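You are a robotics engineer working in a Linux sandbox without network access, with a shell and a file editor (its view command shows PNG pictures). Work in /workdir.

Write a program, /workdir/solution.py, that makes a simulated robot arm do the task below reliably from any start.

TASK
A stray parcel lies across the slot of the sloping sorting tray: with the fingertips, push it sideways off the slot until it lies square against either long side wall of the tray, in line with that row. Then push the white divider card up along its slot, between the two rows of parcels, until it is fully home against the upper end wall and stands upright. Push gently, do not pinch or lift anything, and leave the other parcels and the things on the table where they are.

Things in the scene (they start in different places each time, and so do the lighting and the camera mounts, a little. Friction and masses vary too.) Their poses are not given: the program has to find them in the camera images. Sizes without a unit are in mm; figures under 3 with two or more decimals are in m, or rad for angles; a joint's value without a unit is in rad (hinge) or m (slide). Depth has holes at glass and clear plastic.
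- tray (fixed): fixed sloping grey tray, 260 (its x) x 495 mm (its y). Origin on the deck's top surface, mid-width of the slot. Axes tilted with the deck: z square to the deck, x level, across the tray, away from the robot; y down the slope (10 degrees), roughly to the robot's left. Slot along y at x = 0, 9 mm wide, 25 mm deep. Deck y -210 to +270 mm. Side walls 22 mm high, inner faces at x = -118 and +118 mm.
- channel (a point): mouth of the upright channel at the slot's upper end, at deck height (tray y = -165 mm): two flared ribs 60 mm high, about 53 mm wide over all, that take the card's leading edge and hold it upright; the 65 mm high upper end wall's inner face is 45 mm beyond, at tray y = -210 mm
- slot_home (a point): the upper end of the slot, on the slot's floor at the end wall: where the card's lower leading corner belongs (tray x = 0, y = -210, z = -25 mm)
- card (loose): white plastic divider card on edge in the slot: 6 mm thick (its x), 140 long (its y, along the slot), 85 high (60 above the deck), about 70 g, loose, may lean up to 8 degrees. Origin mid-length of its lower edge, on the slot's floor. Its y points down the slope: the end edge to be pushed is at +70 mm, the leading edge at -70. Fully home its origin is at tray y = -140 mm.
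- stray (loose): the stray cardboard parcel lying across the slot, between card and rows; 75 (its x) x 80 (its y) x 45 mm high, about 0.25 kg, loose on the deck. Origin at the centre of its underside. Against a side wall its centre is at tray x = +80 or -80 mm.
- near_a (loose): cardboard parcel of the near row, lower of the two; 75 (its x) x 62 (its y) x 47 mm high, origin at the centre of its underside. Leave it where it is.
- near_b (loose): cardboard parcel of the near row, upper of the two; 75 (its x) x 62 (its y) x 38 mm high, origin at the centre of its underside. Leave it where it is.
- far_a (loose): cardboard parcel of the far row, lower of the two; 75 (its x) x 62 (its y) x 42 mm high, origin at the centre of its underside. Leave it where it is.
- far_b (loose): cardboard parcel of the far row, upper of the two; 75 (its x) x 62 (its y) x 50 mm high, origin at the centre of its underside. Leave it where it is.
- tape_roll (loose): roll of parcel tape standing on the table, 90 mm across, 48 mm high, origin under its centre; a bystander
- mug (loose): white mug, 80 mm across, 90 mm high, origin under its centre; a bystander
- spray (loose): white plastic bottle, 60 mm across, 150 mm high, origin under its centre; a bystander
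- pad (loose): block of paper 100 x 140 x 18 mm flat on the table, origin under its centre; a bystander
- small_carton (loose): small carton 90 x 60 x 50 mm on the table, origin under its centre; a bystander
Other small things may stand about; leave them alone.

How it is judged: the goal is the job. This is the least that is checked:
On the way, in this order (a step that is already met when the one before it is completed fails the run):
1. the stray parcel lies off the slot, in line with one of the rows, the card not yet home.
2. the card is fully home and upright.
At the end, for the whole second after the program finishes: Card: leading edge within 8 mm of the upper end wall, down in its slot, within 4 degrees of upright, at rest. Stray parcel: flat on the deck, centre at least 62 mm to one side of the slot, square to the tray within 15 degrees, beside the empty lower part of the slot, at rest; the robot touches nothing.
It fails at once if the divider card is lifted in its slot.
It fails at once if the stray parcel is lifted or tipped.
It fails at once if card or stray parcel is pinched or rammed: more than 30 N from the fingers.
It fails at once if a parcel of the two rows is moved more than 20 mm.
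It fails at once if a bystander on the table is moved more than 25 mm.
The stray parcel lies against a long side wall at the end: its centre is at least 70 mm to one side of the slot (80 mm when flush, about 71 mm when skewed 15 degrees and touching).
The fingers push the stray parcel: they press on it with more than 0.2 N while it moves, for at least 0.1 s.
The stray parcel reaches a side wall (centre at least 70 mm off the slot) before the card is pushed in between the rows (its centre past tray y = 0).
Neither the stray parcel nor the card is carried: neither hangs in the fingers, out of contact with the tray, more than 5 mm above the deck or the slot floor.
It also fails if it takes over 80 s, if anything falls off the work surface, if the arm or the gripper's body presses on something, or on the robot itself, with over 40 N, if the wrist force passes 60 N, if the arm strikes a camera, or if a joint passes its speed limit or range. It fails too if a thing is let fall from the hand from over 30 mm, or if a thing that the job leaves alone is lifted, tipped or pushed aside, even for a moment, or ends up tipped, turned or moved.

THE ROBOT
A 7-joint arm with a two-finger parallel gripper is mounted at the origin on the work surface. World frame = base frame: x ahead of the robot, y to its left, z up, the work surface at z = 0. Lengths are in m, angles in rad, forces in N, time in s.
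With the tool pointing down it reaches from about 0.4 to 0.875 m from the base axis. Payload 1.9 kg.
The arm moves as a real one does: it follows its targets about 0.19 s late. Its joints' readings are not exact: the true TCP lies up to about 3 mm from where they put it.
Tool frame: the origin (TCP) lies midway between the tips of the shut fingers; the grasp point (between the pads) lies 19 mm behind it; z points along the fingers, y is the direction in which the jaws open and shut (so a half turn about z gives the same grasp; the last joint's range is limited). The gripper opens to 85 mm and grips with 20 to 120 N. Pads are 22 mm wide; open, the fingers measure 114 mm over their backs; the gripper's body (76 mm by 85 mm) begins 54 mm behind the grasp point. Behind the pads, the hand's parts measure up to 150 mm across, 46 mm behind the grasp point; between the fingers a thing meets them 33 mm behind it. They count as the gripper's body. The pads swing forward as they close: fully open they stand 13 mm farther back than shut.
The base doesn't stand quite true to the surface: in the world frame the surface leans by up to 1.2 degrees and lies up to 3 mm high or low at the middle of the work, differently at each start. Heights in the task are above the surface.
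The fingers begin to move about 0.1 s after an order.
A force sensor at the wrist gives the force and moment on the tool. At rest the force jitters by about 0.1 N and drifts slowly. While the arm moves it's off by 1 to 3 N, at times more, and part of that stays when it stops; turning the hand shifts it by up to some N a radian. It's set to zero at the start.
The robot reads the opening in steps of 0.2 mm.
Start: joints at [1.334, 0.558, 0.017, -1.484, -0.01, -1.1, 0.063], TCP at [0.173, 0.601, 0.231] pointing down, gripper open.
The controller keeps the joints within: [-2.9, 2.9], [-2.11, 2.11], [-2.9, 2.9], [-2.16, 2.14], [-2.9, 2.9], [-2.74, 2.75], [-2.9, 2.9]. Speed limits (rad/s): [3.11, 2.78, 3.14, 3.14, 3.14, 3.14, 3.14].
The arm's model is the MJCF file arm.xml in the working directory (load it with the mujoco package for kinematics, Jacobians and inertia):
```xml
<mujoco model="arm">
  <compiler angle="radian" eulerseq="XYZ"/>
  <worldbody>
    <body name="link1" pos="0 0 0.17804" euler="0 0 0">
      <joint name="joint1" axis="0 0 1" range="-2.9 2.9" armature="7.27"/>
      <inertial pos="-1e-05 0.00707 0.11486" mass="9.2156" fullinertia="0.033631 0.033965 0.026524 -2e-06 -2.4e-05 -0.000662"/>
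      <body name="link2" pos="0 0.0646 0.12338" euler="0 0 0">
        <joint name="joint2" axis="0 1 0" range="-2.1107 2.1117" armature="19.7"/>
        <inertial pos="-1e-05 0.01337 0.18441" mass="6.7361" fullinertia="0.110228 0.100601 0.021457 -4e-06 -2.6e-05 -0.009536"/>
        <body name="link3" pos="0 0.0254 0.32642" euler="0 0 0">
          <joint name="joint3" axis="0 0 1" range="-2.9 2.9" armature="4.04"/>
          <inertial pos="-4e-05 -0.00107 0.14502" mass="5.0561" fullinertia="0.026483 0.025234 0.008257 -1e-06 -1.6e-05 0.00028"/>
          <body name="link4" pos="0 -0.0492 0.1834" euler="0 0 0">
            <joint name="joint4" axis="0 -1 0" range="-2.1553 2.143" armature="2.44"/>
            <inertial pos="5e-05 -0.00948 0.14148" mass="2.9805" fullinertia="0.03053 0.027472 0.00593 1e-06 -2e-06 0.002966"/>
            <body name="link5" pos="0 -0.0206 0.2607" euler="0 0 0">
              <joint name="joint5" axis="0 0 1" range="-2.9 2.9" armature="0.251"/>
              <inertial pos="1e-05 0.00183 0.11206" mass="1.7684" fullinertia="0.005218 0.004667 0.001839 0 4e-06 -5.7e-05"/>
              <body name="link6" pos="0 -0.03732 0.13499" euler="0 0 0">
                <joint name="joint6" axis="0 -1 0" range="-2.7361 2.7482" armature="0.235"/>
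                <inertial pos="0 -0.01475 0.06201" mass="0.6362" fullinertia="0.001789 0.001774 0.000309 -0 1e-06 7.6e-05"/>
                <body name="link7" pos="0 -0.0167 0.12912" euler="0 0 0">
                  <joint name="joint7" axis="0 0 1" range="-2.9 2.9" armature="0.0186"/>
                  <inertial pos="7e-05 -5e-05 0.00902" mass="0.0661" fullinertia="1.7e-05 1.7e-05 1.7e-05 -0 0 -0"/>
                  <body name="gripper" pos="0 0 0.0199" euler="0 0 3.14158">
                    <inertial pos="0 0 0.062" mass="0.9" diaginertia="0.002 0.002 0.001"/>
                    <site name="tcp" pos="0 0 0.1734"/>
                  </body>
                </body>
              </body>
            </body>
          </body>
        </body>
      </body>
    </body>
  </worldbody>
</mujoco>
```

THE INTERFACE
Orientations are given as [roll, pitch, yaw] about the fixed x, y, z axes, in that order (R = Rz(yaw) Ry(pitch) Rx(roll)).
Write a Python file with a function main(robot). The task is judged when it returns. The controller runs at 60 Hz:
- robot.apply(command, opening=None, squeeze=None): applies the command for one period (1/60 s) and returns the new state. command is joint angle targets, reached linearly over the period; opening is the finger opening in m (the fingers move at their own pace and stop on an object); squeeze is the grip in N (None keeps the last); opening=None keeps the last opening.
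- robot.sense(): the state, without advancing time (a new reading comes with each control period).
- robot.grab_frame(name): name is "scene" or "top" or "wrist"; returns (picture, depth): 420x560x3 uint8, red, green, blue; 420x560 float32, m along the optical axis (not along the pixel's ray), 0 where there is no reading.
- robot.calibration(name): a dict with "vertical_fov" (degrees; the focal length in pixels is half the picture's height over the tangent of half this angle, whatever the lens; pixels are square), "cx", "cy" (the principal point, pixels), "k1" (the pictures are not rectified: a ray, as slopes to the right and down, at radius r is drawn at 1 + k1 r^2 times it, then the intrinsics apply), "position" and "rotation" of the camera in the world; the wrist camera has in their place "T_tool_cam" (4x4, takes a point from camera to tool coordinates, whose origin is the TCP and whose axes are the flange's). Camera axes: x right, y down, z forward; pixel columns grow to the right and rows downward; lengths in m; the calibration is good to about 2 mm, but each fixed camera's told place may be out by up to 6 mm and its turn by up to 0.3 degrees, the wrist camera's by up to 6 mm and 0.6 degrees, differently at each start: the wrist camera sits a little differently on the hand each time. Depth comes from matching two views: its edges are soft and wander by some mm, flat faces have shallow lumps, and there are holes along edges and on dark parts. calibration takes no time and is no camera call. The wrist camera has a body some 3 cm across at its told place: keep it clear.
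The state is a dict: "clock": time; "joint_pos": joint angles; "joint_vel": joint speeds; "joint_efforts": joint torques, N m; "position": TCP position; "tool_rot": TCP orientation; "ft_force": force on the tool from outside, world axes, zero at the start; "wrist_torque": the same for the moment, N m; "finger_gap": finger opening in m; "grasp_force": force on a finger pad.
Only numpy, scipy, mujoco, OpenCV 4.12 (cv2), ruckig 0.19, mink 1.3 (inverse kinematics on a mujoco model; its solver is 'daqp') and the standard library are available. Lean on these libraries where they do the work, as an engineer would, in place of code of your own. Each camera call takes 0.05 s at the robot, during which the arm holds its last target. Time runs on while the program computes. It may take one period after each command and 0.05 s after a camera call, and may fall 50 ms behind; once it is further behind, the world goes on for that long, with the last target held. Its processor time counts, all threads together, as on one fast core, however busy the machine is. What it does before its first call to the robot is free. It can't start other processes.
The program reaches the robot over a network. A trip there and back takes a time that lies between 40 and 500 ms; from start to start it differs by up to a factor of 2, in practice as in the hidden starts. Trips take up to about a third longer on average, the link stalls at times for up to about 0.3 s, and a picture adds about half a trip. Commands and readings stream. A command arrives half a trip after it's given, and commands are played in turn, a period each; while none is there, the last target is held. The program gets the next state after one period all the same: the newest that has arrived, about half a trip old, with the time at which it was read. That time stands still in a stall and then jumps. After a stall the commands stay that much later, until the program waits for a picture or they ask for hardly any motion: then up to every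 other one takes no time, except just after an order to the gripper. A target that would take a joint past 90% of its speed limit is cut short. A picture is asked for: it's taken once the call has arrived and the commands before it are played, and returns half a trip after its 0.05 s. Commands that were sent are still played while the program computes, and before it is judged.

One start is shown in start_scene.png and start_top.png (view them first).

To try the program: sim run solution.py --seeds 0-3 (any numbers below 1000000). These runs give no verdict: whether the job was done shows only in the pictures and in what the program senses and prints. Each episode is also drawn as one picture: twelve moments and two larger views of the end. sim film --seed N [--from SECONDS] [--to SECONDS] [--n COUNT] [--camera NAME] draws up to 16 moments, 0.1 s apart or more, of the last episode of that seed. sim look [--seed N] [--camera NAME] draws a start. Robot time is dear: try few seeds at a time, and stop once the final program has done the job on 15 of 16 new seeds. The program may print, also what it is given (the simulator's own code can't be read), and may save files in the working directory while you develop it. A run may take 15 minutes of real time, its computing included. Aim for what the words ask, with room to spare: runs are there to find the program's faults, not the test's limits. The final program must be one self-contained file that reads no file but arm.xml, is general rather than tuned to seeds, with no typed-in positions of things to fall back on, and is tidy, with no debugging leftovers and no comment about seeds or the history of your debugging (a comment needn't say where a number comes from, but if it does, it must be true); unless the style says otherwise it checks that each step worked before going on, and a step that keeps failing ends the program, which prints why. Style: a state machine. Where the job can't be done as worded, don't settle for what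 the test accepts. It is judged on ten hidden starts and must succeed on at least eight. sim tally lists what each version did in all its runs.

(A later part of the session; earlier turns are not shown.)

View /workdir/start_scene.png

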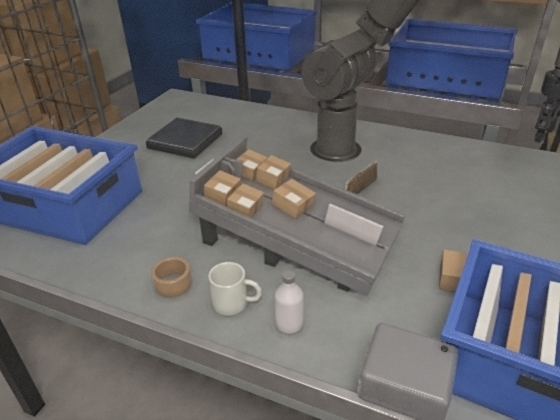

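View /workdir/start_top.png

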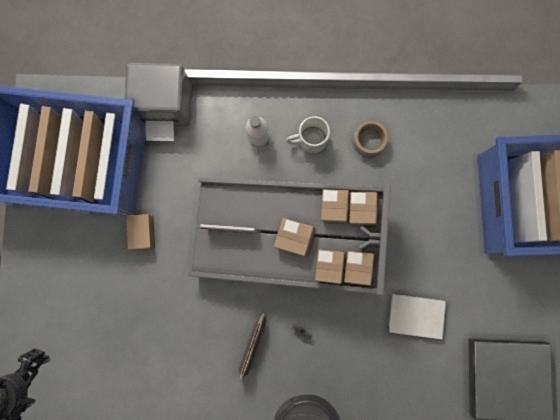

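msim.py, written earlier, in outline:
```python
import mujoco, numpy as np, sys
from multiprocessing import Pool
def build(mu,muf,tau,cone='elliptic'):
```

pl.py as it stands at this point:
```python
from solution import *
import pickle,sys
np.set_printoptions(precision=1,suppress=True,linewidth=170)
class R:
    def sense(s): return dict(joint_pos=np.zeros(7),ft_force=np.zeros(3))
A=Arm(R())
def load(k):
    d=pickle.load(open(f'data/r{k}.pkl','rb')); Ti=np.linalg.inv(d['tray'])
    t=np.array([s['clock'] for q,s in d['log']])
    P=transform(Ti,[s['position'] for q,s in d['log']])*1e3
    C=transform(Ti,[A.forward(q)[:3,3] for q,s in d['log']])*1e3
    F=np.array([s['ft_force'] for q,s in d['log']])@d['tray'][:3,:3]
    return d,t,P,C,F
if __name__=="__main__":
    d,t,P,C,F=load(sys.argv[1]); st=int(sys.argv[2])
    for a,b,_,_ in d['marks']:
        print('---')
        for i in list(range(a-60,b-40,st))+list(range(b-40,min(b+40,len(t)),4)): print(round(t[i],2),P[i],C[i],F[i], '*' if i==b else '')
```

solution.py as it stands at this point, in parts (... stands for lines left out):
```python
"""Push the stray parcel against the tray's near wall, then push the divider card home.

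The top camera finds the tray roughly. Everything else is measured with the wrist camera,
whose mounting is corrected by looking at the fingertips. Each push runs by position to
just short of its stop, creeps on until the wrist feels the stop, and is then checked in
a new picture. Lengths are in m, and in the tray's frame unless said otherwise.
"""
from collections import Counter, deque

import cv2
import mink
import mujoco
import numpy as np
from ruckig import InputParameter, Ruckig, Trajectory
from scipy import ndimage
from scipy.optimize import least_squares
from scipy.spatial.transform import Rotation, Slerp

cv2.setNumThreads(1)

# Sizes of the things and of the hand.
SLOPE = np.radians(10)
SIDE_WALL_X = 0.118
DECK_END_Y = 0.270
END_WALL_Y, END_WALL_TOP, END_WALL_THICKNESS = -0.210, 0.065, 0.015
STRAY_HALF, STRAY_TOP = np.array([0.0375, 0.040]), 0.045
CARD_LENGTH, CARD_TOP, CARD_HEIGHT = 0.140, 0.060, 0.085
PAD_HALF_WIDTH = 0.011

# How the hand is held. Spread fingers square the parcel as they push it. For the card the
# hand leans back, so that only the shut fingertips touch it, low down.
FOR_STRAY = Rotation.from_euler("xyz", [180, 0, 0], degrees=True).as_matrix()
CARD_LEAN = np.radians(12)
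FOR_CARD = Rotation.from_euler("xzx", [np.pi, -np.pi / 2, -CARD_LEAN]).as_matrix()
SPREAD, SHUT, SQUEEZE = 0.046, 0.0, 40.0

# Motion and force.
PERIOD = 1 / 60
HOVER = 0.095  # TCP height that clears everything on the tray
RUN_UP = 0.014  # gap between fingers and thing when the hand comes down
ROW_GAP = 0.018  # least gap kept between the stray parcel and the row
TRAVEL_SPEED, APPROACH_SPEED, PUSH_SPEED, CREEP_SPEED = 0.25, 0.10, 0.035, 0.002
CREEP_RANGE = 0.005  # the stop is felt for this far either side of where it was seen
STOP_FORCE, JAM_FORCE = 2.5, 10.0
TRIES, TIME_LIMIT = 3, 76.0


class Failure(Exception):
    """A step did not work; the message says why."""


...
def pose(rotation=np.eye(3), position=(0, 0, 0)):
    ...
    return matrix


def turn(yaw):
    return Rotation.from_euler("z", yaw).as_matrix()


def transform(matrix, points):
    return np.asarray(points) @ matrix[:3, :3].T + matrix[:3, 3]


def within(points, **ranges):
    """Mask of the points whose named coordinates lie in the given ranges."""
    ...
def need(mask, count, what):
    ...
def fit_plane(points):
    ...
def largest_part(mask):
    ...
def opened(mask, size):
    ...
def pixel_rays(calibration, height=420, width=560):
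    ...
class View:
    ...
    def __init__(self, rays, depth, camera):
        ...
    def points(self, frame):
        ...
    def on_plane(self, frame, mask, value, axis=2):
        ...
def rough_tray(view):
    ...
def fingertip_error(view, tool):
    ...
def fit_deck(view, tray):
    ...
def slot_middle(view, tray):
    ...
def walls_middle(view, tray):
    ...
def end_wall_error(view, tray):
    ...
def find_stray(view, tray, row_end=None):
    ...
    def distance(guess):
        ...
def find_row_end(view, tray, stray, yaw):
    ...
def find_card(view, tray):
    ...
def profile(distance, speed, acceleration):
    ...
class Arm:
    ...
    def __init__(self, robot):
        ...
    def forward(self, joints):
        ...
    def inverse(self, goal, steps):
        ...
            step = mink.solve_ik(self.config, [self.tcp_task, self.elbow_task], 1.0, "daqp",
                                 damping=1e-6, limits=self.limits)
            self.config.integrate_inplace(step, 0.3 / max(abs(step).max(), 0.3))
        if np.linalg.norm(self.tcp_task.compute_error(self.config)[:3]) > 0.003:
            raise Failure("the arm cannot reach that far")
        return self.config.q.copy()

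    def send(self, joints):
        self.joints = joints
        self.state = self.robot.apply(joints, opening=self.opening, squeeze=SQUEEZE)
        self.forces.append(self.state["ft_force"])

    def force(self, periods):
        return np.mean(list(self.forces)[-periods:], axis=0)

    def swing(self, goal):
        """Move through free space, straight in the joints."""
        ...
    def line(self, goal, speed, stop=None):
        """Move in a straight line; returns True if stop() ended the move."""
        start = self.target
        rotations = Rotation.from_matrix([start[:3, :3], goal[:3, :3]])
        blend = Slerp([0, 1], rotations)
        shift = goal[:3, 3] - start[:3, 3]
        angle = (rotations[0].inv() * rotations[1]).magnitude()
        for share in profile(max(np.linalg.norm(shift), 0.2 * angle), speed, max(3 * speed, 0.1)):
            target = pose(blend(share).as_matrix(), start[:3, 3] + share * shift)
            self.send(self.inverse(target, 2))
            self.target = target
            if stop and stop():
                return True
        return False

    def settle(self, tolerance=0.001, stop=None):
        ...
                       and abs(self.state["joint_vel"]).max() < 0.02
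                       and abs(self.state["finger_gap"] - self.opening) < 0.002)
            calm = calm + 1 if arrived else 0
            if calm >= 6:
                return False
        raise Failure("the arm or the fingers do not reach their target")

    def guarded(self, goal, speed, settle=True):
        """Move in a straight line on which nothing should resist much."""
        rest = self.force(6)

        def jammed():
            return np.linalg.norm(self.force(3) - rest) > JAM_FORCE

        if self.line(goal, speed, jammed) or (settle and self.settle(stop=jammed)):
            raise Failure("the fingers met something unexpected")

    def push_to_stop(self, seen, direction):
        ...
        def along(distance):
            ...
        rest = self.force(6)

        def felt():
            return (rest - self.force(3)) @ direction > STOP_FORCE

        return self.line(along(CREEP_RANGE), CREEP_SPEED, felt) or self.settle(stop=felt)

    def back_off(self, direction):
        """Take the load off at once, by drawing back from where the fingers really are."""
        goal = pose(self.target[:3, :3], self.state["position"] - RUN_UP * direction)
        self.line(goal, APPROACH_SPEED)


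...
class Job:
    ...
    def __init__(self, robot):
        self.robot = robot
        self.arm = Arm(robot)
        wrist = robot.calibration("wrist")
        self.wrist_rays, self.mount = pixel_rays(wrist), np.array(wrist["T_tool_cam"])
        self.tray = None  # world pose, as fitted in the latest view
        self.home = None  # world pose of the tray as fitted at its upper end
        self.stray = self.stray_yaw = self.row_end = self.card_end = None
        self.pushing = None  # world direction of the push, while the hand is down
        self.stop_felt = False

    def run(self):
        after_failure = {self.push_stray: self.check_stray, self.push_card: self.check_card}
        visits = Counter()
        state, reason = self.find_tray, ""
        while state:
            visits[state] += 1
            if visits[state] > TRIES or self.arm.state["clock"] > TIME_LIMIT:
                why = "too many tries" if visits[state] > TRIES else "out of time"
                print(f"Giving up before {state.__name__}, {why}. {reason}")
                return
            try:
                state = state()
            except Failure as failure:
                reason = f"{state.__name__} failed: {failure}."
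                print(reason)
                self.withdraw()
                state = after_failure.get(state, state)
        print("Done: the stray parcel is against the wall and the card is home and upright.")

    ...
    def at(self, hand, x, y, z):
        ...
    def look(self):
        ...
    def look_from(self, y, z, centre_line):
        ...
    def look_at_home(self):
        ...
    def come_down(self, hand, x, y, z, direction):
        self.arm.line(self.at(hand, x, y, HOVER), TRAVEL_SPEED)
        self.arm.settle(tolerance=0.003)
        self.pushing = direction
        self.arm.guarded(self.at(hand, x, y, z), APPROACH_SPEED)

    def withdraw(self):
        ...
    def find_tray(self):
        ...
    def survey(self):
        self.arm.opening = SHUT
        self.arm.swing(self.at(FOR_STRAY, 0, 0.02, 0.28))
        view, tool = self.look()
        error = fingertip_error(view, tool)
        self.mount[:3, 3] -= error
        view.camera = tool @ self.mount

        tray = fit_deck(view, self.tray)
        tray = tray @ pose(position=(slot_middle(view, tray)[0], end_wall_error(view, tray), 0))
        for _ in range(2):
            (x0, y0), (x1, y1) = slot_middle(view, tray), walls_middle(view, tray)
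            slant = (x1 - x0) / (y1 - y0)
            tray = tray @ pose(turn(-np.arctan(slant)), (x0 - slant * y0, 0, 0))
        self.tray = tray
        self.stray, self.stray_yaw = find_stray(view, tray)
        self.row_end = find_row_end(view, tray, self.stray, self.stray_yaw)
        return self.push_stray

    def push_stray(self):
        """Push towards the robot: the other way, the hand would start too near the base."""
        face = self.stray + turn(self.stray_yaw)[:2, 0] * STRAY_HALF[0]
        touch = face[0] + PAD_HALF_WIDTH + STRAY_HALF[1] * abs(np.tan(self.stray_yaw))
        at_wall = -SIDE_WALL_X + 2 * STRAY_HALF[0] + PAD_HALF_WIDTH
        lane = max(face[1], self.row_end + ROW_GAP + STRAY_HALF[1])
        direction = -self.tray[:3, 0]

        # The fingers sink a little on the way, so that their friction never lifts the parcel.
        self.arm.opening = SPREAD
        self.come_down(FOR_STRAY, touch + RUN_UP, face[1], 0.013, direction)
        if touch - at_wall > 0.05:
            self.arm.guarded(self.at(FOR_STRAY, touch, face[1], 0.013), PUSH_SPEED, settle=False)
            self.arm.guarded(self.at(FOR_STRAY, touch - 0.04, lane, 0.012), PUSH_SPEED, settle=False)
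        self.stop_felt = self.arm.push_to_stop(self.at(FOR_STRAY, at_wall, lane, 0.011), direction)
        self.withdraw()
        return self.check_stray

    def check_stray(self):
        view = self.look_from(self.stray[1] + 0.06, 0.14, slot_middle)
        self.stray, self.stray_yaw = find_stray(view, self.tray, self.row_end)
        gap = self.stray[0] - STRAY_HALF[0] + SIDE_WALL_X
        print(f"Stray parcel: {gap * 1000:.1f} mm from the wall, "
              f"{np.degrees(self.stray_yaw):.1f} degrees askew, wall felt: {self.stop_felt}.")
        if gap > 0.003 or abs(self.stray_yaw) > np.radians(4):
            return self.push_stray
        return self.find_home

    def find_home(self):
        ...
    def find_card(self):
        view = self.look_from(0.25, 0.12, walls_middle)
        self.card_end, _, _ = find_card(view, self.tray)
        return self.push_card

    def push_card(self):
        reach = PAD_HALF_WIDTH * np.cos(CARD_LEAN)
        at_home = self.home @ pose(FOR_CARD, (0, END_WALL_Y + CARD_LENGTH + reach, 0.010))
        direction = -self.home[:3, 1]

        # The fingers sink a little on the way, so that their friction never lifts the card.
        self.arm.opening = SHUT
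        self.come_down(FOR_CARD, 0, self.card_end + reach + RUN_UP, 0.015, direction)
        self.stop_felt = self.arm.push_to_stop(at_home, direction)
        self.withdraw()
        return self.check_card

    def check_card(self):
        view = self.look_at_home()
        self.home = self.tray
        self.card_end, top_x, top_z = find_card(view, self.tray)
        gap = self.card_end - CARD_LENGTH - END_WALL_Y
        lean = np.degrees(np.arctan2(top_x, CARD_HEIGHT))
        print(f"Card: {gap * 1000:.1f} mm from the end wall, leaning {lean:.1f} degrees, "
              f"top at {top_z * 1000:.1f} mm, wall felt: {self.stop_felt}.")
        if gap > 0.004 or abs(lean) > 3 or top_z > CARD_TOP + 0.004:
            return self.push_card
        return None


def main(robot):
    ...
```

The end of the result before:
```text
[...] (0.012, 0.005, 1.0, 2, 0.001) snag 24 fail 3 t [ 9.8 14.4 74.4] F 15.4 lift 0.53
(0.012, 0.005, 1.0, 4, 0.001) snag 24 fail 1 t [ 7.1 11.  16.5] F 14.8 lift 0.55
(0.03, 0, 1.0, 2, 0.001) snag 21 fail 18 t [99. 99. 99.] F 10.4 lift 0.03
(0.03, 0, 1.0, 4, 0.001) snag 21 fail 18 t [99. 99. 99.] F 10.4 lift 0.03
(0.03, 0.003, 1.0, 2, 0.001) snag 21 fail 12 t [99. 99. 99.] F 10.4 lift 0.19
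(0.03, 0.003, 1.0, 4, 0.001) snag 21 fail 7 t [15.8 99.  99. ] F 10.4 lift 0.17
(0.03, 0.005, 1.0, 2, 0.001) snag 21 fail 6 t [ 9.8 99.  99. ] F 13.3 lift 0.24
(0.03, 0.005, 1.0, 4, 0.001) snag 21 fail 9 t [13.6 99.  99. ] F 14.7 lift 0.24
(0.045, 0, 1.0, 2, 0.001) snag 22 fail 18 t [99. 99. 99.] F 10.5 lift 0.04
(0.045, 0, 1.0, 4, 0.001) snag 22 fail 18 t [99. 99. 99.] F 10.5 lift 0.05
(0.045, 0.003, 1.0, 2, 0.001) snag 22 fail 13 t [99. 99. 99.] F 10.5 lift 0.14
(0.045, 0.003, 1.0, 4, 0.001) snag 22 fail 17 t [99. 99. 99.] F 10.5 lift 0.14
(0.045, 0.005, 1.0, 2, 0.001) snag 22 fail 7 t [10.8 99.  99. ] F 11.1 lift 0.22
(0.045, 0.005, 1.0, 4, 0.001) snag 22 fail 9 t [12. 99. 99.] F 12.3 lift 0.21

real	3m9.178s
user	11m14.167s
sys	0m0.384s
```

```bash
cd /workdir; cat > msim2.py <<'E'
from msim import *
class Sim:
    def __init__(s,seed,h,y0):
        r=s.r=np.random.default_rng(seed)
        s.par=(r.uniform(.25,.6),r.uniform(.7,1.3),r.choice([.004,.006,.01]),r.choice(['elliptic','elliptic','pyramidal']))
        s.m=build(*s.par); s.m.opt.timestep=1/600; s.d=d=mujoco.MjData(s.m)
        xf,xr=r.uniform(-1.4,1.4,2)*1e-3; yaw=np.arctan2(xf-xr,.14)
        d.qpos[:7]=[(xf+xr)/2,y0-.082,-.025,np.cos(yaw/2),0,0,np.sin(yaw/2)]
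        s.x0=r.uniform(-1.5,1.5)*1e-3; s.drift=r.uniform(-.01,.01); s.err=r.uniform(-1.5,1.5)*1e-3
        d.qpos[7:]=[s.x0,y0,h]; s.filt=d.qpos[7:].copy(); s.play=s.filt.copy(); s.hist=[0]*20; s.t=0; s.Fmax=0; s.lift=0
        s.bl=r.uniform(0,1,3)*[.0007,.0003,.0003]; s.cy=r.uniform(-.08,.08)
    def step(s,x,y,z):
        "x: lateral, y: distance of the leading edge short of the ledge"
        d=s.d; g=np.array([x+s.x0+s.drift*y,y-.045+s.err+s.cy*x*.5,z])
        for _ in range(10):
            s.filt+=(g-s.filt)/600/.15
            s.play=np.clip(s.play,s.filt-s.bl,s.filt+s.bl); s.play+=(s.filt-s.play)/600/.7
            d.qfrc_applied[6:]=np.array([4e3,1e4,8e3])*(s.play-d.qpos[7:]); mujoco.mj_step(s.m,d)
        s.hist.append(d.qfrc_constraint[7]); s.Fmax=max(s.Fmax,np.linalg.norm(d.qfrc_constraint[6:])); s.t+=1/60
        R=d.xmat[1].reshape(3,3); s.lift=max(s.lift,d.qpos[2]+.025+abs(R[2,1])*.07)
    def F(s): return np.mean(s.hist[-15:-12])
    def edge(s):
        R=s.d.xmat[1].reshape(3,3); p=s.d.qpos[:3]
        return np.array([(p+R@[0,y,z])[0] for y,z in ((-.07,0),(-.07,.025),(-.07,.085),(.07,0))]+[(p+R@[0,-.07,.05])[1]+.185])*1e3
    def inside(s): return s.edge()[4]<-1.5
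def prim(a,verbose=False):
    seed,h,A0,A1,n,freq,d0,d1=a
    S=Sim(seed,h,d0-.045+.015)
    for y in np.linspace(d0+.012,d0,60): S.step(0,y,h)
    N=int(n/freq*60)
    for i in range(N):
        u=i/N; S.step((A0+(A1-A0)*u)*np.sin(2*np.pi*n*u),d0+(d1-d0)*u,h-.001*u)
        if verbose and i%6==0: print(S.edge().round(2),(S.d.qpos[7:]*1e3).round(1),round(S.hist[-1],2))
    y=d1; e=None
    while y>-.005 and S.F()<2.5:
        y-=.004/60; S.step(0,y,h-.001)
        if e is None and S.edge()[4]<.3: e=S.edge()
    if verbose: print(e,S.par)
    return S.inside(),S.lift*1e3,abs(e[1]) if e is not None else 9,abs(e[2]) if e is not None else 9
if __name__=="__main__":
  with Pool(4) as p:
    for cfg in eval(sys.argv[1]):
        o=np.array(p.map(prim,[(s,*cfg) for s in range(40)]))
        print(cfg,'in',o[:,0].mean(),'lift',o[:,1].max().round(2),'deck',np.percentile(o[:,2],[50,90]).round(2),'top',np.percentile(o[:,3],[50,90]).round(2),flush=True)
E
time python msim2.py "[(h,A0,A1,n,1.0,d0,d1) for h in (.03,.045) for A0,A1,n in ((.010,.003,4),(.010,.0,5)) for d0,d1 in ((.02,.004),(.012,.002))]"; python -c "
from msim2 import *
np.set_printoptions(suppress=True)
prim((1,.045,.01,.003,4,1.,.02,.004),True)"
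```

```text
(0.03, 0.01, 0.003, 4, 1.0, 0.02, 0.004) in 0.475 lift 0.51 deck [0.27 0.61] top [0.51 1.75]
(0.03, 0.01, 0.003, 4, 1.0, 0.012, 0.002) in 0.3 lift 0.45 deck [0.57 0.96] top [0.42 1.13]
(0.03, 0.01, 0.0, 5, 1.0, 0.02, 0.004) in 0.425 lift 0.49 deck [0.22 0.47] top [0.74 2.32]
(0.03, 0.01, 0.0, 5, 1.0, 0.012, 0.002) in 0.3 lift 0.44 deck [0.32 0.54] top [1.01 2.26]
(0.045, 0.01, 0.003, 4, 1.0, 0.02, 0.004) in 0.525 lift 0.46 deck [0.2  0.85] top [0.44 1.12]
(0.045, 0.01, 0.003, 4, 1.0, 0.012, 0.002) in 0.375 lift 0.39 deck [0.49 0.91] top [0.64 1.33]
(0.045, 0.01, 0.0, 5, 1.0, 0.02, 0.004) in 0.825 lift 0.41 deck [0.14 0.43] top [0.16 0.76]
(0.045, 0.01, 0.0, 5, 1.0, 0.012, 0.002) in 0.55 lift 0.42 deck [0.11 0.31] top [0.36 1.6 ]
[ 1.2   1.2   1.18 -0.48 21.64] [ -0.1 -23.3  45.1] 1.2
[ 1.16  1.29  1.58 -0.39 20.67] [  0.4 -24.3  45.1] 0.96
[ 0.7   1.5   3.43  0.18 19.99] [  3.  -25.   45.1] 0.0
[-0.21  1.48  5.56 -0.21 19.45] [  5.6 -25.5  45.1] 1.84
[-0.71  1.5   6.8  -0.71 18.99] [  6.8 -26.   45.1] 0.1
[-0.77  1.25  6.11 -0.82 18.53] [  6.1 -26.5  45.1] 1.08
[-0.81  0.11  2.29 -0.87 18.11] [  2.9 -26.9  45.1] 1.52
[-0.83 -1.33 -2.53 -0.91 17.68] [ -1.2 -27.3  45.1] 1.5
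[ 0.19 -1.48 -5.5   0.18 17.27] [ -4.4 -27.7  45. ] 0.0
[ 0.74 -1.49 -6.86  0.75 16.87] [ -5.8 -28.1  45. ] 0.14
[ 0.82 -1.35 -6.57  0.84 16.47] [ -5.5 -28.5  45. ] 1.63
[ 0.86 -0.37 -3.34  0.88 16.07] [ -2.7 -28.9  45. ] 0.0
[ 0.89  0.94  1.06  0.9  15.67] [  0.8 -29.3  45. ] 1.65
[ 0.46  1.49  3.97  0.46 15.29] [  3.7 -29.7  45. ] 0.0
[-0.04  1.49  5.17 -0.04 14.9 ] [  5.  -30.1  44.9] 0.46
[-0.1   1.38  4.94 -0.11 14.5 ] [  4.7 -30.5  44.9] 0.0
[-0.12  0.5   1.99 -0.14 14.08] [  2.3 -30.9  44.9] 0.0
[-0.15 -0.64 -1.82 -0.18 13.67] [ -0.9 -31.3  44.9] 1.44
[-0.08 -1.48 -4.82 -0.1  13.26] [ -3.5 -31.7  44.8] 1.71
[ 0.37 -1.49 -5.96  0.36 12.88] [ -4.6 -32.1  44.8] 0.0
[ 0.42 -1.42 -5.83  0.45 12.46] [ -4.5 -32.5  44.8] 1.63
[ 0.45 -0.65 -3.3   0.49 12.07] [ -2.3 -32.9  44.8] 0.98
[ 0.47  0.4   0.25  0.47 11.68] [  0.5 -33.3  44.8] 0.35
[ 0.51  1.2   2.86  0.55 11.29] [  2.8 -33.7  44.7] 1.04
[ 0.45  1.5   4.02  0.44 10.91] [  3.7 -34.1  44.7] 1.31
[ 0.4   1.42  3.85  0.42 10.49] [  3.6 -34.5  44.7] 0.93
[ 0.4   0.75  1.61  0.41 10.08] [  1.8 -34.9  44.7] 1.28
[ 0.37 -0.1  -1.22  0.36  9.69] [ -0.7 -35.3  44.6] 2.3
[ 0.33 -0.79 -3.49  0.27  9.27] [ -2.6 -35.7  44.6] 1.39
[ 0.31 -1.1  -4.47  0.23  8.86] [ -3.4 -36.1  44.6] 0.29
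[ 0.3  -1.1  -4.45  0.23  8.47] [ -3.4 -36.5  44.5] 0.0
[ 0.31 -0.56 -2.65  0.26  8.07] [ -1.9 -36.9  44.5] 0.35
[ 0.31  0.18 -0.12  0.28  7.67] [  0.2 -37.3  44.5] 0.35
[0.34 0.73 1.66 0.44 7.29] [  1.8 -37.7  44.5] 2.19
[0.38 0.97 2.39 0.51 6.89] [  2.5 -38.1  44.5] 0.8
[0.41 0.98 2.35 0.56 6.49] [  2.5 -38.5  44.4] 0.35
[0.44 0.57 0.89 0.57 6.07] [  1.3 -38.9  44.4] 0.27
[ 0.41  0.03 -0.9   0.41  5.68] [ -0.4 -39.3  44.4] 1.47
[ 0.38 -0.43 -2.37  0.32  5.27] [ -1.7 -39.7  44.4] 0.0
[ 0.35 -0.63 -2.98  0.27  4.87] [ -2.2 -40.1  44.3] 1.02
[ 0.05087043  0.02319897 -0.04321253 -0.24360795  0.27180266] (0.42913756864508984, 1.2702782177955614, np.float64(0.004), np.str_('elliptic'))

real	0m50.742s
user	2m40.775s
sys	0m0.424s
```

```bash
cd /workdir; cat > msim3.py <<'E'
from msim2 import *
def full(a,verbose=False):
    seed,h,A0,A1,n,freq,d0,d1,grow,Fset=a
    S=Sim(seed,h,d0-.045+.015)
    for y in np.linspace(d0+.012,d0,60): S.step(0,y,h)
    N=int(n/freq*60)
    for i in range(N):
        u=i/N; S.step((A0+(A1-A0)*u)*np.sin(2*np.pi*n*u),d0+(d1-d0)*u,h-.001*u)
    y=d1; t=0
    while y>-.005 and t<16:
        F=max(S.hist[-20:-12]); t+=1/60
        y-=np.clip((Fset-F)/Fset*1.5,-1,1)*.002/60
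        S.step(min(A1+grow*max(t-5,0),.006)*np.sin(2*np.pi*freq*t),y,h-.001)
        if verbose and int(t*60)%6==0: print(round(t,1),S.edge().round(2),(S.d.qpos[7:]*1e3).round(1),round(S.hist[-1],2))
        if S.inside(): break
    return t if S.inside() else 99,S.lift*1e3,S.Fmax
if __name__=="__main__":
  with Pool(4) as p:
    for cfg in eval(sys.argv[1]):
        o=np.array(p.map(full,[(s,*cfg) for s in range(60)]))
        print(cfg,'fail',np.flatnonzero(o[:,0]==99),'t',np.percentile(o[:,0],[50,75,90,95]).round(1),'lift',o[:,1].max().round(2),'F',np.percentile(o[:,2],[50,100]).round(1),flush=True)
E
time python msim3.py "[(h,.010,A1,5,1.0,d0,.004,g,3) for h in (.04,.05) for A1 in (.001,.002) for d0 in (.022,.032) for g in (0,.0005)]"
```

```text
(0.04, 0.01, 0.001, 5, 1.0, 0.022, 0.004, 0, 3) fail [ 0  3  8  9 10 13 19 26 27 28 45 46 47 48 55 58] t [ 4.6 99.  99.  99. ] lift 0.48 F [6.  8.5]
(0.04, 0.01, 0.001, 5, 1.0, 0.022, 0.004, 0.0005, 3) fail [ 0  9 10 27 58] t [ 4.6  9.8 14.3 99. ] lift 0.48 F [ 6.1 13.6]
(0.04, 0.01, 0.001, 5, 1.0, 0.032, 0.004, 0, 3) fail [ 0  7  8 14 27] t [ 3.6  5.2  8.8 99. ] lift 0.51 F [3.  8.7]
(0.04, 0.01, 0.001, 5, 1.0, 0.032, 0.004, 0.0005, 3) fail [ 0  7 27] t [ 3.6  5.2  9.5 18.6] lift 0.51 F [ 3.  13.2]
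(0.04, 0.01, 0.002, 5, 1.0, 0.022, 0.004, 0, 3) fail [ 0  2  4  9 20 22 24 27 31 32 58] t [ 6.   9.3 99.  99. ] lift 0.48 F [7.  8.9]
(0.04, 0.01, 0.002, 5, 1.0, 0.022, 0.004, 0.0005, 3) fail [ 0  2  8  9 45] t [ 5.9  9.9 12.9 99. ] lift 0.48 F [ 7.1 18.7]
(0.04, 0.01, 0.002, 5, 1.0, 0.032, 0.004, 0, 3) fail [ 0  4  8 55] t [ 4.5  5.8  9.  99. ] lift 0.52 F [6.3 9.1]
(0.04, 0.01, 0.002, 5, 1.0, 0.032, 0.004, 0.0005, 3) fail [ 0  4  8  9 55] t [ 4.5  5.8 11.6 99. ] lift 0.52 F [ 6.4 13.4]
(0.05, 0.01, 0.001, 5, 1.0, 0.022, 0.004, 0, 3) fail [ 3 10 13 18 21 35] t [ 3.8  5.3 20.3 99. ] lift 0.41 F [3.2 8.4]
(0.05, 0.01, 0.001, 5, 1.0, 0.022, 0.004, 0.0005, 3) fail [35] t [ 3.8  5.3  8.5 11. ] lift 0.41 F [ 3.2 10.4]
(0.05, 0.01, 0.001, 5, 1.0, 0.032, 0.004, 0, 3) fail [ 7 10 13 31 40] t [ 3.5  4.9  9.6 99. ] lift 0.47 F [2.6 8.5]
(0.05, 0.01, 0.001, 5, 1.0, 0.032, 0.004, 0.0005, 3) fail [] t [ 3.5  4.9  7.5 10.8] lift 0.47 F [2.6 9.5]
(0.05, 0.01, 0.002, 5, 1.0, 0.022, 0.004, 0, 3) fail [ 9 10 13 18 21 25 29 31 55] t [ 4.7  6.7 99.  99. ] lift 0.42 F [6.5 8.9]
(0.05, 0.01, 0.002, 5, 1.0, 0.022, 0.004, 0.0005, 3) fail [ 8 19] t [ 4.7  6.7 11.4 11.8] lift 0.4 F [ 6.5 14.7]
(0.05, 0.01, 0.002, 5, 1.0, 0.032, 0.004, 0, 3) fail [ 0  4 10 13 18 25 29 31 55] t [ 4.6  8.2 99.  99. ] lift 0.43 F [6.2 9.1]
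(0.05, 0.01, 0.002, 5, 1.0, 0.032, 0.004, 0.0005, 3) fail [ 0  8 22 55] t [ 4.6  7.9 12.8 99. ] lift 0.43 F [ 6.2 13.8]

real	3m41.737s
user	13m1.881s
sys	0m0.519s
```

```bash
cd /workdir; cat > ssim.py <<'E'
import mujoco, numpy as np, sys
from multiprocessing import Pool
def run(a):
    (x0,th,mu,muf),(off,k,L,spread)=a; th=np.radians(th); g=9.81; al=np.radians(10)
    p=spread/2+.00375
    m=mujoco.MjModel.from_xml_string(f'''<mujoco><option timestep="0.002" cone="elliptic" impratio="10" gravity="0 {g*np.sin(al)} {-g*np.cos(al)}" integrator="implicitfast"/>
<default><geom friction="{mu} .005 .0001" solref=".005 1" solimp=".95 .99 .001"/></default><worldbody>
<geom type="box" size=".2 .3 .01" pos="0 0 -.01"/><geom type="box" size=".006 .3 .011" pos="-.124 0 .011"/>
<body pos="{x0} 0 0" euler="0 0 {np.degrees(th)}"><freejoint/><geom type="box" size=".0375 .04 .0225" pos="0 0 .0225" mass=".25"/></body>
<body gravcomp="1"><joint type="slide" axis="1 0 0" damping="200"/><joint type="slide" axis="0 1 0" damping="300"/>
<geom type="box" size=".011 .00375 .018" pos="0 {p} .033" mass="1" friction="{muf} .005 .0001" priority="1"/><geom type="box" size=".011 .00375 .018" pos="0 {-p} .033" mass="1" friction="{muf} .005 .0001" priority="1"/></body></worldbody></mujoco>''')
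    d=mujoco.MjData(m)
    face=np.array([x0+.0375*np.cos(th),.0375*np.sin(th)]); touch=face[0]+.011+.04*abs(np.tan(th))
    ys=face[1]+off*(1 if th<0 else 1-th/.5); lane=ys+k*max(-np.sin(th),0)
    X=np.arange(touch+.005,-.032,-.035*.002); d.qpos[7:]=X[0],ys; Fm=0; ymin=0; ymax=0
    Lx=min(L,touch+.027)
    for x in list(X)+[X[-1]]*200:
        y=np.interp(-x,[-touch,-touch+Lx],[ys,lane])
        d.qfrc_applied[6:]=np.array([5e3,8e3])*([x,y]-d.qpos[7:]); mujoco.mj_step(m,d); Fm=max(Fm,np.linalg.norm(d.qfrc_constraint[6:]))
    return Fm,np.degrees(2*np.arctan2(d.qpos[6],d.qpos[3])),d.qpos[1]*1e3,lane*1e3
if __name__=="__main__":
  cases=[(x,t,mu,mf) for x in (-.022,.01) for t in (-25,-18,-8,0,12,25) for mu in (.3,.5,.75) for mf in (.6,1.2)]
  with Pool(4) as p:
    for cfg in eval(sys.argv[1]):
        o=np.array(p.map(run,[(c,cfg) for c in cases]))
        print(cfg,'F',np.percentile(o[:,0],[50,90,100]).round(1),'n>8',(o[:,0]>8).sum(),'yaw',abs(o[:,1]).max().round(1),'y',o[:,2].min().round(),o[:,2].max().round(),'lane',o[:,3].max().round(),[cases[i] for i in np.flatnonzero(o[:,0]>8)[:4]],flush=True)
E
python ssim.py "[(0,0,.04,.046)]+[(o,k,L,.046) for o in (.005,.008) for k in (.04,.06,.08) for L in (.04,.07)]"
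cat > v6.py <<'E'
from pl import *
for key in (420218,423716):
  d,t,P,C,F=load(key); rays=pixel_rays(d['cal'])
  n,(im,dep),s=d['frames'][3]
  ok=ndimage.binary_erosion((ndimage.median_filter(dep,3)>0)&(ndimage.maximum_filter(dep,5)<.175))&(dep>0)
  p=transform(d['mount'],rays*dep[...,None])[ok]
  for z in np.arange(0,-.075,-.005):
    m=(abs(p[:,2]-z)<.0025)&(p[:,0]>0)
    if m.sum()>5: print(round(z*1e3),np.percentile(p[m,1],[.5,99.5])*1e3)
E
python v6.py; python msim3.py "[(.051,A0,A1,n,f,d0,d1,.0005,3) for A0,A1,n,f,d0,d1 in ((.01,.001,5,1.,.045,.003),(.009,.0005,6,1.25,.04,.003),(.009,.001,6,1.25,.06,.003),(.009,.001,6,1.25,.045,.001))]"
```

```text
(0, 0, 0.04, 0.046) F [18.8 51.6 67.4] n>8 61 yaw 41.0 y -2.0 52.0 lane 16.0 [(-0.022, -25, 0.3, 0.6), (-0.022, -25, 0.3, 1.2), (-0.022, -25, 0.5, 0.6), (-0.022, -25, 0.5, 1.2)]
(0.005, 0.04, 0.04, 0.046) F [17.3 44.3 54.8] n>8 55 yaw 1.1 y -2.0 36.0 lane 16.0 [(-0.022, -25, 0.3, 0.6), (-0.022, -25, 0.3, 1.2), (-0.022, -25, 0.5, 0.6), (-0.022, -25, 0.5, 1.2)]
(0.005, 0.04, 0.07, 0.046) F [17.2 42.8 50.8] n>8 56 yaw 11.6 y 1.0 43.0 lane 16.0 [(-0.022, -25, 0.3, 0.6), (-0.022, -25, 0.3, 1.2), (-0.022, -25, 0.5, 0.6), (-0.022, -25, 0.5, 1.2)]
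(0.005, 0.06, 0.04, 0.046) F [13.8 46.2 55.4] n>8 51 yaw 0.2 y 2.0 35.0 lane 16.0 [(-0.022, -25, 0.3, 1.2), (-0.022, -25, 0.5, 0.6), (-0.022, -25, 0.5, 1.2), (-0.022, -25, 0.75, 0.6)]
(0.005, 0.06, 0.07, 0.046) F [16.2 42.8 49.3] n>8 52 yaw 0.7 y 2.0 40.0 lane 16.0 [(-0.022, -25, 0.3, 0.6), (-0.022, -25, 0.3, 1.2), (-0.022, -25, 0.5, 1.2), (-0.022, -25, 0.75, 0.6)]
(0.005, 0.08, 0.04, 0.046) F [13.4 46.5 54.3] n>8 50 yaw 22.4 y 2.0 35.0 lane 23.0 [(-0.022, -25, 0.5, 0.6), (-0.022, -25, 0.5, 1.2), (-0.022, -25, 0.75, 0.6), (-0.022, -25, 0.75, 1.2)]
(0.005, 0.08, 0.07, 0.046) F [13.3 42.8 50.1] n>8 51 yaw 0.2 y 2.0 41.0 lane 23.0 [(-0.022, -25, 0.3, 1.2), (-0.022, -25, 0.5, 0.6), (-0.022, -25, 0.5, 1.2), (-0.022, -25, 0.75, 0.6)]
(0.008, 0.04, 0.04, 0.046) F [15.4 47.  56.8] n>8 53 yaw 0.5 y -2.0 35.0 lane 17.0 [(-0.022, -25, 0.3, 0.6), (-0.022, -25, 0.3, 1.2), (-0.022, -25, 0.5, 0.6), (-0.022, -25, 0.5, 1.2)]
(0.008, 0.04, 0.07, 0.046) F [16.5 44.4 56.8] n>8 55 yaw 0.7 y -2.0 35.0 lane 17.0 [(-0.022, -25, 0.3, 0.6), (-0.022, -25, 0.3, 1.2), (-0.022, -25, 0.5, 0.6), (-0.022, -25, 0.5, 1.2)]
(0.008, 0.06, 0.04, 0.046) F [13.1 44.4 56.8] n>8 50 yaw 0.2 y 3.0 35.0 lane 18.0 [(-0.022, -25, 0.5, 0.6), (-0.022, -25, 0.5, 1.2), (-0.022, -25, 0.75, 0.6), (-0.022, -25, 0.75, 1.2)]
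(0.008, 0.06, 0.07, 0.046) F [13.1 44.4 56.8] n>8 51 yaw 0.2 y 3.0 35.0 lane 18.0 [(-0.022, -25, 0.3, 1.2), (-0.022, -25, 0.5, 0.6), (-0.022, -25, 0.5, 1.2), (-0.022, -25, 0.75, 0.6)]
(0.008, 0.08, 0.04, 0.046) F [17.3 45.1 63.4] n>8 50 yaw 26.2 y 3.0 35.0 lane 26.0 [(-0.022, -25, 0.5, 0.6), (-0.022, -25, 0.5, 1.2), (-0.022, -25, 0.75, 0.6), (-0.022, -25, 0.75, 1.2)]
(0.008, 0.08, 0.07, 0.046) F [13.1 44.4 56.8] n>8 50 yaw 0.2 y 3.0 36.0 lane 26.0 [(-0.022, -25, 0.5, 0.6), (-0.022, -25, 0.5, 1.2), (-0.022, -25, 0.75, 0.6), (-0.022, -25, 0.75, 1.2)]
0 [-27.6  25.2]
-5 [-36.6  34.7]
-10 [-36.4  35. ]
-15 [-36.7  34.3]
-20 [-36.7  34.4]
-25 [-35.9  37.5]
-30 [-58.7  56.4]
-35 [-59.1  54.7]
-40 [-62.1  59.3]
-45 [-58.1  60.6]
-50 [-56.7  58.1]
-55 [-55.7  57.7]
-60 [-54.5  61.6]
-65 [-51.5  60.2]
-70 [-49.   59.3]
0 [-24.4  34.8]
-5 [-29.9  36.1]
-10 [-37.7  35.5]
-15 [-36.7  35.3]
-20 [-36.5  36.7]
-25 [-36.3  36.3]
-30 [-41.1  40.8]
-35 [-40.9  42.1]
-40 [-51.1  49. ]
-45 [-53.9  56.3]
-50 [-53.1  55.7]
-55 [-51.1  57.4]
-60 [-48.8  60.5]
-65 [-46.5  61.8]
-70 [-28.5  61.5]
(0.051, 0.01, 0.001, 5, 1.0, 0.045, 0.003, 0.0005, 3) fail [] t [2.9 3.9 4.8 5.7] lift 0.45 F [2.8 8. ]
(0.051, 0.009, 0.0005, 6, 1.25, 0.04, 0.003, 0.0005, 3) fail [38] t [ 2.8  3.3  4.7 11.3] lift 0.32 F [ 2.4 10.7]
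(0.051, 0.009, 0.001, 6, 1.25, 0.06, 0.003, 0.0005, 3) fail [28] t [ 3.   4.3  8.4 11.2] lift 0.32 F [3.2 9.4]
(0.051, 0.009, 0.001, 6, 1.25, 0.045, 0.001, 0.0005, 3) fail [35] t [ 1.9  3.1  5.4 10.5] lift 0.31 F [2.8 9.1]
```

```bash
cd /workdir; sed -i 's/Fm=0; ymin=0/Fm=0; Fs=np.zeros(2); ymin=0/; s/Fm=max(Fm,np.linalg.norm(d.qfrc_constraint\[6:\]))/Fs+=(d.qfrc_constraint[6:]-Fs)*.04; Fm=max(Fm,np.linalg.norm(Fs))/; s/touch+.005,-.032/touch+.005,-.0315/' ssim.py; python ssim.py "[(0,0,.04,.046)]+[(o,k,L,.046) for o in (.005,.008) for k in (.04,.06,.08) for L in (.04,.07)]"
```

```text
(0, 0, 0.04, 0.046) F [ 3.2 39.7 64.3] n>8 26 yaw 40.8 y -2.0 52.0 lane 16.0 [(-0.022, -25, 0.3, 0.6), (-0.022, -25, 0.3, 1.2), (-0.022, -25, 0.5, 0.6), (-0.022, -25, 0.5, 1.2)]
(0.005, 0.04, 0.04, 0.046) F [ 3.  13.7 14.5] n>8 13 yaw 2.1 y -2.0 37.0 lane 16.0 [(-0.022, -25, 0.75, 1.2), (-0.022, -18, 0.75, 1.2), (-0.022, -8, 0.75, 1.2), (-0.022, 0, 0.75, 1.2)]
(0.005, 0.04, 0.07, 0.046) F [ 3.  13.8 33.6] n>8 14 yaw 11.7 y 1.0 43.0 lane 16.0 [(-0.022, -25, 0.75, 1.2), (-0.022, -18, 0.75, 1.2), (-0.022, -8, 0.75, 1.2), (-0.022, 0, 0.75, 1.2)]
(0.005, 0.06, 0.04, 0.046) F [ 2.3 13.7 14.2] n>8 12 yaw 0.6 y 2.0 35.0 lane 16.0 [(-0.022, -25, 0.75, 1.2), (-0.022, -18, 0.75, 1.2), (-0.022, -8, 0.75, 1.2), (-0.022, 0, 0.75, 1.2)]
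(0.005, 0.06, 0.07, 0.046) F [ 2.7 13.1 14.2] n>8 12 yaw 1.4 y 2.0 40.0 lane 16.0 [(-0.022, -25, 0.75, 1.2), (-0.022, -18, 0.75, 1.2), (-0.022, -8, 0.75, 1.2), (-0.022, 0, 0.75, 1.2)]
(0.005, 0.08, 0.04, 0.046) F [ 2.4 14.2 39.3] n>8 16 yaw 22.4 y 2.0 35.0 lane 23.0 [(-0.022, -25, 0.5, 1.2), (-0.022, -25, 0.75, 0.6), (-0.022, -25, 0.75, 1.2), (-0.022, -18, 0.75, 1.2)]
(0.005, 0.08, 0.07, 0.046) F [ 2.3 12.8 14.6] n>8 12 yaw 0.2 y 2.0 40.0 lane 23.0 [(-0.022, -25, 0.75, 1.2), (-0.022, -18, 0.75, 1.2), (-0.022, -8, 0.75, 1.2), (-0.022, 0, 0.75, 1.2)]
(0.008, 0.04, 0.04, 0.046) F [ 2.7 12.8 16. ] n>8 12 yaw 1.0 y -2.0 35.0 lane 17.0 [(-0.022, -25, 0.75, 1.2), (-0.022, -18, 0.75, 1.2), (-0.022, -8, 0.75, 1.2), (-0.022, 0, 0.75, 1.2)]
(0.008, 0.04, 0.07, 0.046) F [ 2.9 12.7 15.3] n>8 12 yaw 1.4 y -2.0 35.0 lane 17.0 [(-0.022, -25, 0.75, 1.2), (-0.022, -18, 0.75, 1.2), (-0.022, -8, 0.75, 1.2), (-0.022, 0, 0.75, 1.2)]
(0.008, 0.06, 0.04, 0.046) F [ 2.3 13.1 15.3] n>8 12 yaw 0.6 y 3.0 35.0 lane 18.0 [(-0.022, -25, 0.75, 1.2), (-0.022, -18, 0.75, 1.2), (-0.022, -8, 0.75, 1.2), (-0.022, 0, 0.75, 1.2)]
(0.008, 0.06, 0.07, 0.046) F [ 2.3 12.8 15.3] n>8 12 yaw 0.6 y 3.0 35.0 lane 18.0 [(-0.022, -25, 0.75, 1.2), (-0.022, -18, 0.75, 1.2), (-0.022, -8, 0.75, 1.2), (-0.022, 0, 0.75, 1.2)]
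(0.008, 0.08, 0.04, 0.046) F [ 2.9 30.1 43.1] n>8 18 yaw 26.3 y 3.0 35.0 lane 26.0 [(-0.022, -25, 0.5, 0.6), (-0.022, -25, 0.5, 1.2), (-0.022, -25, 0.75, 0.6), (-0.022, -25, 0.75, 1.2)]
(0.008, 0.08, 0.07, 0.046) F [ 2.2 12.6 15.3] n>8 12 yaw 0.2 y 3.0 36.0 lane 26.0 [(-0.022, -25, 0.75, 1.2), (-0.022, -18, 0.75, 1.2), (-0.022, -8, 0.75, 1.2), (-0.022, 0, 0.75, 1.2)]
```

```bash
cd /workdir; python - <<'E'
s=open('solution.py').read()
def rep(a,b):
    global s
    assert s.count(a)==1,a
    s=s.replace(a,b)
def between(a,b,new):
    global s
    i=s.index(a); j=s.index(b,i); s=s[:i]+new+s[j:]
rep('''a new picture. Lengths are in m, and in the tray's frame unless said otherwise.
''','''a new picture.

The channel narrows in a square step (its throat) that catches a card half a millimetre off
centre. So the card is rocked on its way there, less and less, which lets the slot's edges
lever its foot to the middle, and is then fed through the throat with a limited force.

Lengths are in m, and in the tray's frame unless said otherwise.
''')
rep("-0.210, 0.065, 0.015\n","-0.210, 0.065, 0.012\nTHROAT_DEPTH = 0.025  # from the channel's throat to the end wall\n")
rep("so that only the shut fingertips touch it, low down.","so that only the shut fingertips touch it, high enough to rock it.")
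rep("SPREAD, SHUT, SQUEEZE = 0.046, 0.0, 40.0\n","SPREAD, SHUT, SQUEEZE = 0.046, 0.0, 40.0\nSTRAY_PUSH_Z, CARD_PUSH_Z = 0.016, 0.048\n")
between("RUN_UP = ","TRIES, TIME",'''RUN_UP = 0.018  # gap between fingers and thing when the hand comes down
ROW_GAP = 0.018  # least gap kept between the stray parcel and the row
HAND_HALF_SPAN = 0.060  # of the spread hand at the height of the card's top
TRAVEL_SPEED, APPROACH_SPEED = 0.25, 0.10
PUSH_SPEED, SLOW_SPEED, CREEP_SPEED = 0.035, 0.015, 0.002
CREEP_RANGE = 0.004  # the stop is felt for this far either side of where it was seen
FEED_FORCE, STOP_FORCE, JAM_FORCE = 3.0, 3.5, 10.0
ROCK_RATE = 2 * np.pi  # rad/s
ROCK_WIDE, ROCK_NARROW, ROCK_SEARCH = 0.010, 0.001, 0.006  # amplitudes at the fingertips
ROCK_FROM, ROCK_TO, ROCK_TIME = 0.045, 0.003, 5.0  # distances short of the throat; seconds
FEED_TIME = 16.0
''')
rep('''def transform(matrix, points):''','''def shifted(matrix, shift):
    return pose(matrix[:3, :3], matrix[:3, 3] + shift)


def transform(matrix, points):''')
rep('''    def send(self, joints):
        self.joints = joints
        self.state = self.robot.apply(joints, opening=self.opening, squeeze=SQUEEZE)
        self.forces.append(self.state["ft_force"])
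''','''    def wrist_sway(self, direction):
        """Joint angles per metre of sideways TCP travel, square to a push along direction.

        Only the wrist is used: the big joints stick as they reverse, and the TCP then dips.
        """
        self.config.update(self.joints)
        jacobian = self.config.get_frame_jacobian("tcp", "site")[:, 4:]
        ahead = self.target[:3, :3].T @ direction
        rows = [jacobian[1], ahead @ jacobian[:3], jacobian[5]]
        return np.concatenate([np.zeros(4), np.linalg.solve(rows, [1, 0, 0])])

    def send(self, joints, sway=0.0):
        self.joints = joints
        self.state = self.robot.apply(joints + sway, opening=self.opening, squeeze=SQUEEZE)
        self.forces.append(self.state["ft_force"])

    def step(self, target, sway=0.0):
        self.send(self.inverse(target, 2), sway)
        self.target = target
''')
rep('''            target = pose(blend(share).as_matrix(), start[:3, 3] + share * shift)
            self.send(self.inverse(target, 2))
            self.target = target
''','''            self.step(pose(blend(share).as_matrix(), start[:3, 3] + share * shift))
''')
rep("maxlen=12","maxlen=60")
between("    def guarded(self","    def back_off",'''    def guarded(self, goal, speed, settle=False):
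        """Move in a straight line on which nothing should resist much."""
        rest = self.force(6)

        def jammed():
            return np.linalg.norm(self.force(3) - rest) > JAM_FORCE

        if self.line(goal, speed, jammed) or (settle and self.settle(0.0015, jammed)):
            raise Failure("the fingers met something unexpected")

    def push_to_stop(self, seen, direction):
        """Push up to a pose at which a stop was seen; returns whether the stop was felt."""
        self.guarded(shifted(seen, -CREEP_RANGE * direction), SLOW_SPEED, settle=True)
        rest = self.force(6)

        def felt():
            return (rest - self.force(3)) @ direction > STOP_FORCE

        beyond = shifted(seen, CREEP_RANGE * direction)
        return self.line(beyond, CREEP_SPEED, felt) or self.settle(0.0005, felt)

    def rock_along(self, goal, direction):
        """Push on to the goal, swaying from side to side less and less."""
        start, rest = self.target, self.force(6)
        for time in np.arange(PERIOD, ROCK_TIME, PERIOD):
            share = time / ROCK_TIME
            sway = np.interp(share, [0, 1], [ROCK_WIDE, ROCK_NARROW]) * np.sin(ROCK_RATE * time)
            self.step(shifted(start, share * (goal - start)[:3, 3]), sway * self.wrist_sway(direction))
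            if np.linalg.norm(self.force(3) - rest) > JAM_FORCE:
                raise Failure("the card stuck before the channel")

    def feed_through(self, goal, direction):
        """Creep past the goal with a limited force, swaying more the longer it takes."""
        rest = self.force(60)
        for time in np.arange(PERIOD, FEED_TIME, PERIOD):
            load = ((rest - np.array(self.forces)[-8:]) @ direction).max()
            speed = CREEP_SPEED * np.clip(1.5 * (1 - load / FEED_FORCE), -1, 1)
            sway = np.interp(time, [5, 15], [ROCK_NARROW, ROCK_SEARCH]) * np.sin(ROCK_RATE * time)
            self.step(shifted(self.target, speed * PERIOD * direction), sway * self.wrist_sway(direction))
            passed = (self.state["position"] - goal[:3, 3]) @ direction > 0
            if passed and load < FEED_FORCE / 2 and abs(sway) < 0.0003:
                return
        raise Failure("the card does not enter the channel")

''')
rep("self.arm.guarded(self.at(hand, x, y, z), APPROACH_SPEED)","self.arm.guarded(self.at(hand, x, y, z), APPROACH_SPEED, settle=True)")
rep("self.stray = self.stray_yaw = self.row_end = self.card_end = None","self.stray = self.stray_yaw = self.row_end = self.card_end = self.card_x = None")
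rep('''        return self.push_stray

    def push_stray''','''        self.card_end, self.card_x, _ = find_card(view, tray)
        return self.push_stray

    def push_stray''')
between("        face = self.stray + turn","        self.withdraw()\n        return self.check_stray",'''        yaw, direction = self.stray_yaw, -self.tray[:3, 0]
        face_x, face_y = self.stray + turn(yaw)[:2, 0] * STRAY_HALF[0]
        touch = face_x + PAD_HALF_WIDTH + STRAY_HALF[1] * abs(np.tan(yaw))
        at_wall = -SIDE_WALL_X + 2 * STRAY_HALF[0] + PAD_HALF_WIDTH

        # The slope resists the turn of a parcel with negative yaw, so such a one is met
        # nearer its lower corner and is pushed a little downhill while it comes square.
        start_y = face_y + np.interp(yaw, [0, 0.5], [0.0065, 0])
        lane = start_y + 0.055 * max(-np.sin(yaw), 0)
        lane = max(lane, self.row_end + ROW_GAP + STRAY_HALF[1])
        lane = min(lane, self.card_end - CARD_LENGTH - HAND_HALF_SPAN)

        self.arm.opening = SPREAD
        self.come_down(FOR_STRAY, touch + RUN_UP, start_y, STRAY_PUSH_Z, direction)
        slow_from = at_wall + 0.018
        if touch > slow_from + 0.02:
            for x, y in (touch, start_y), (max(touch - 0.055, slow_from), lane), (slow_from, lane):
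                self.arm.guarded(self.at(FOR_STRAY, x, y, STRAY_PUSH_Z), PUSH_SPEED)
        else:
            lane = start_y
        goal = self.at(FOR_STRAY, at_wall, lane, STRAY_PUSH_Z)
        self.stop_felt = self.arm.push_to_stop(goal, direction)
''')
rep("self.card_end, _, _ = find_card(view, self.tray)","self.card_end, self.card_x, _ = find_card(view, self.tray)")
between("        at_home = self.home @","        self.stop_felt = self.arm.push_to_stop(at_home",'''        at_home = self.home @ pose(FOR_CARD, (0, END_WALL_Y + CARD_LENGTH + reach, CARD_PUSH_Z))
        direction = -self.home[:3, 1]
        to_throat = self.card_end - CARD_LENGTH - END_WALL_Y - THROAT_DEPTH

        def before_throat(distance):
            return shifted(at_home, -(THROAT_DEPTH + distance) * direction)

        # The fingers start a little high, so that their friction never lifts the card.
        self.arm.opening = SHUT
        self.come_down(FOR_CARD, self.card_x, self.card_end + reach + RUN_UP,
                       CARD_PUSH_Z + 0.002, direction)
        if to_throat > ROCK_FROM / 2:
            self.arm.guarded(before_throat(min(to_throat, ROCK_FROM)), PUSH_SPEED)
            self.arm.rock_along(before_throat(ROCK_TO), direction)
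        elif to_throat > -0.003:
            self.arm.guarded(before_throat(ROCK_TO), SLOW_SPEED, settle=True)
        if to_throat > -0.003:
            self.arm.feed_through(before_throat(-0.004), direction)
''')
rep("self.card_end, top_x, top_z = find_card","self.card_end, self.card_x, top_z = find_card")
rep("np.arctan2(top_x, CARD_HEIGHT)","np.arctan2(self.card_x, CARD_HEIGHT)")
open('solution.py','w').write(s)
w=open('wrap.txt').read()
w=w.replace("    m0=job","""    of=Arm.feed_through
    def f(self,g,d):
        t=self.state['clock']; i=len(r.log)
        try: of(self,g,d)
        finally:
            F=np.array([s['ft_force'] for q,s in r.log[i-60:]])@d
            print('  feed from %.1f took %.1f, peak %.1f'%(t,self.state['clock']-t,(F[:60].mean()-F).max()))
    Arm.feed_through=f
    os_=Job.survey
    def survey(self):
        n=os_(self); print('  stray',(self.stray*1e3).round(),round(np.degrees(self.stray_yaw)),'card',round(self.card_end*1e3),round(self.card_x*1e3,1),'tray',self.tray[:3,3].round(3)); return n
    Job.survey=survey
    m0=job""")
open('wrap.txt','w').write(w)
E
cat solution.py wrap.txt > dev.py; sim run dev.py --seeds 0-1
```

```text
seed 0: ran (72.26 s, 0.28 s of it while the program computed)
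  peaks (forces smoothed over 0.04 s; joint_speed as a share of its limit): {'wrist_N': 10.4, 'joint_speed': 0.45}
  printed:
      stray [2. 6.] -19 card 229 1.2 tray [ 0.54  -0.027  0.096]
      stop at 0.7 mm past seen, t=15.2
    Stray parcel: 1.9 mm from the wall, -0.0 degrees askew, wall felt: True.
      feed from 39.9 took 16.0, peak 10.5
    push_card failed: the card does not enter the channel.
    Card: 21.1 mm from the end wall, leaning 0.1 degrees, top at 59.7 mm, wall felt: True.
      stop at 0.3 mm past seen, t=67.1
    Card: -2.2 mm from the end wall, leaning -0.4 degrees, top at 59.7 mm, wall felt: True.
    Done: the stray parcel is against the wall and the card is home and upright.
    key 420218 tip [-2.1  1.8 -5.1] stray [-0.0786116   0.00535031] row -0.06753839613176081
seed 1: ran (56.17 s, 0.23 s of it while the program computed)
  peaks (forces smoothed over 0.04 s; joint_speed as a share of its limit): {'wrist_N': 7.16, 'joint_speed': 0.47}
  printed:
      stray [-21.   1.] 13 card 228 1.5 tray [ 0.551 -0.036  0.094]
      stop at 0.5 mm past seen, t=13.6
    Stray parcel: 1.8 mm from the wall, 0.1 degrees askew, wall felt: True.
      feed from 37.1 took 10.5, peak 5.7
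      stop at 0.4 mm past seen, t=51.8
    Card: -1.6 mm from the end wall, leaning 0.9 degrees, top at 59.9 mm, wall felt: True.
    Done: the stray parcel is against the wall and the card is home and upright.
    key 423716 tip [-1.3 -4.5 -4.7] stray [-0.07866864  0.0087868 ] row -0.068724570986258
seed 0 drawn, picture: /workdir/pics/film_14_0.png
seed 1 drawn, picture: /workdir/pics/film_14_1.png
2 run
```

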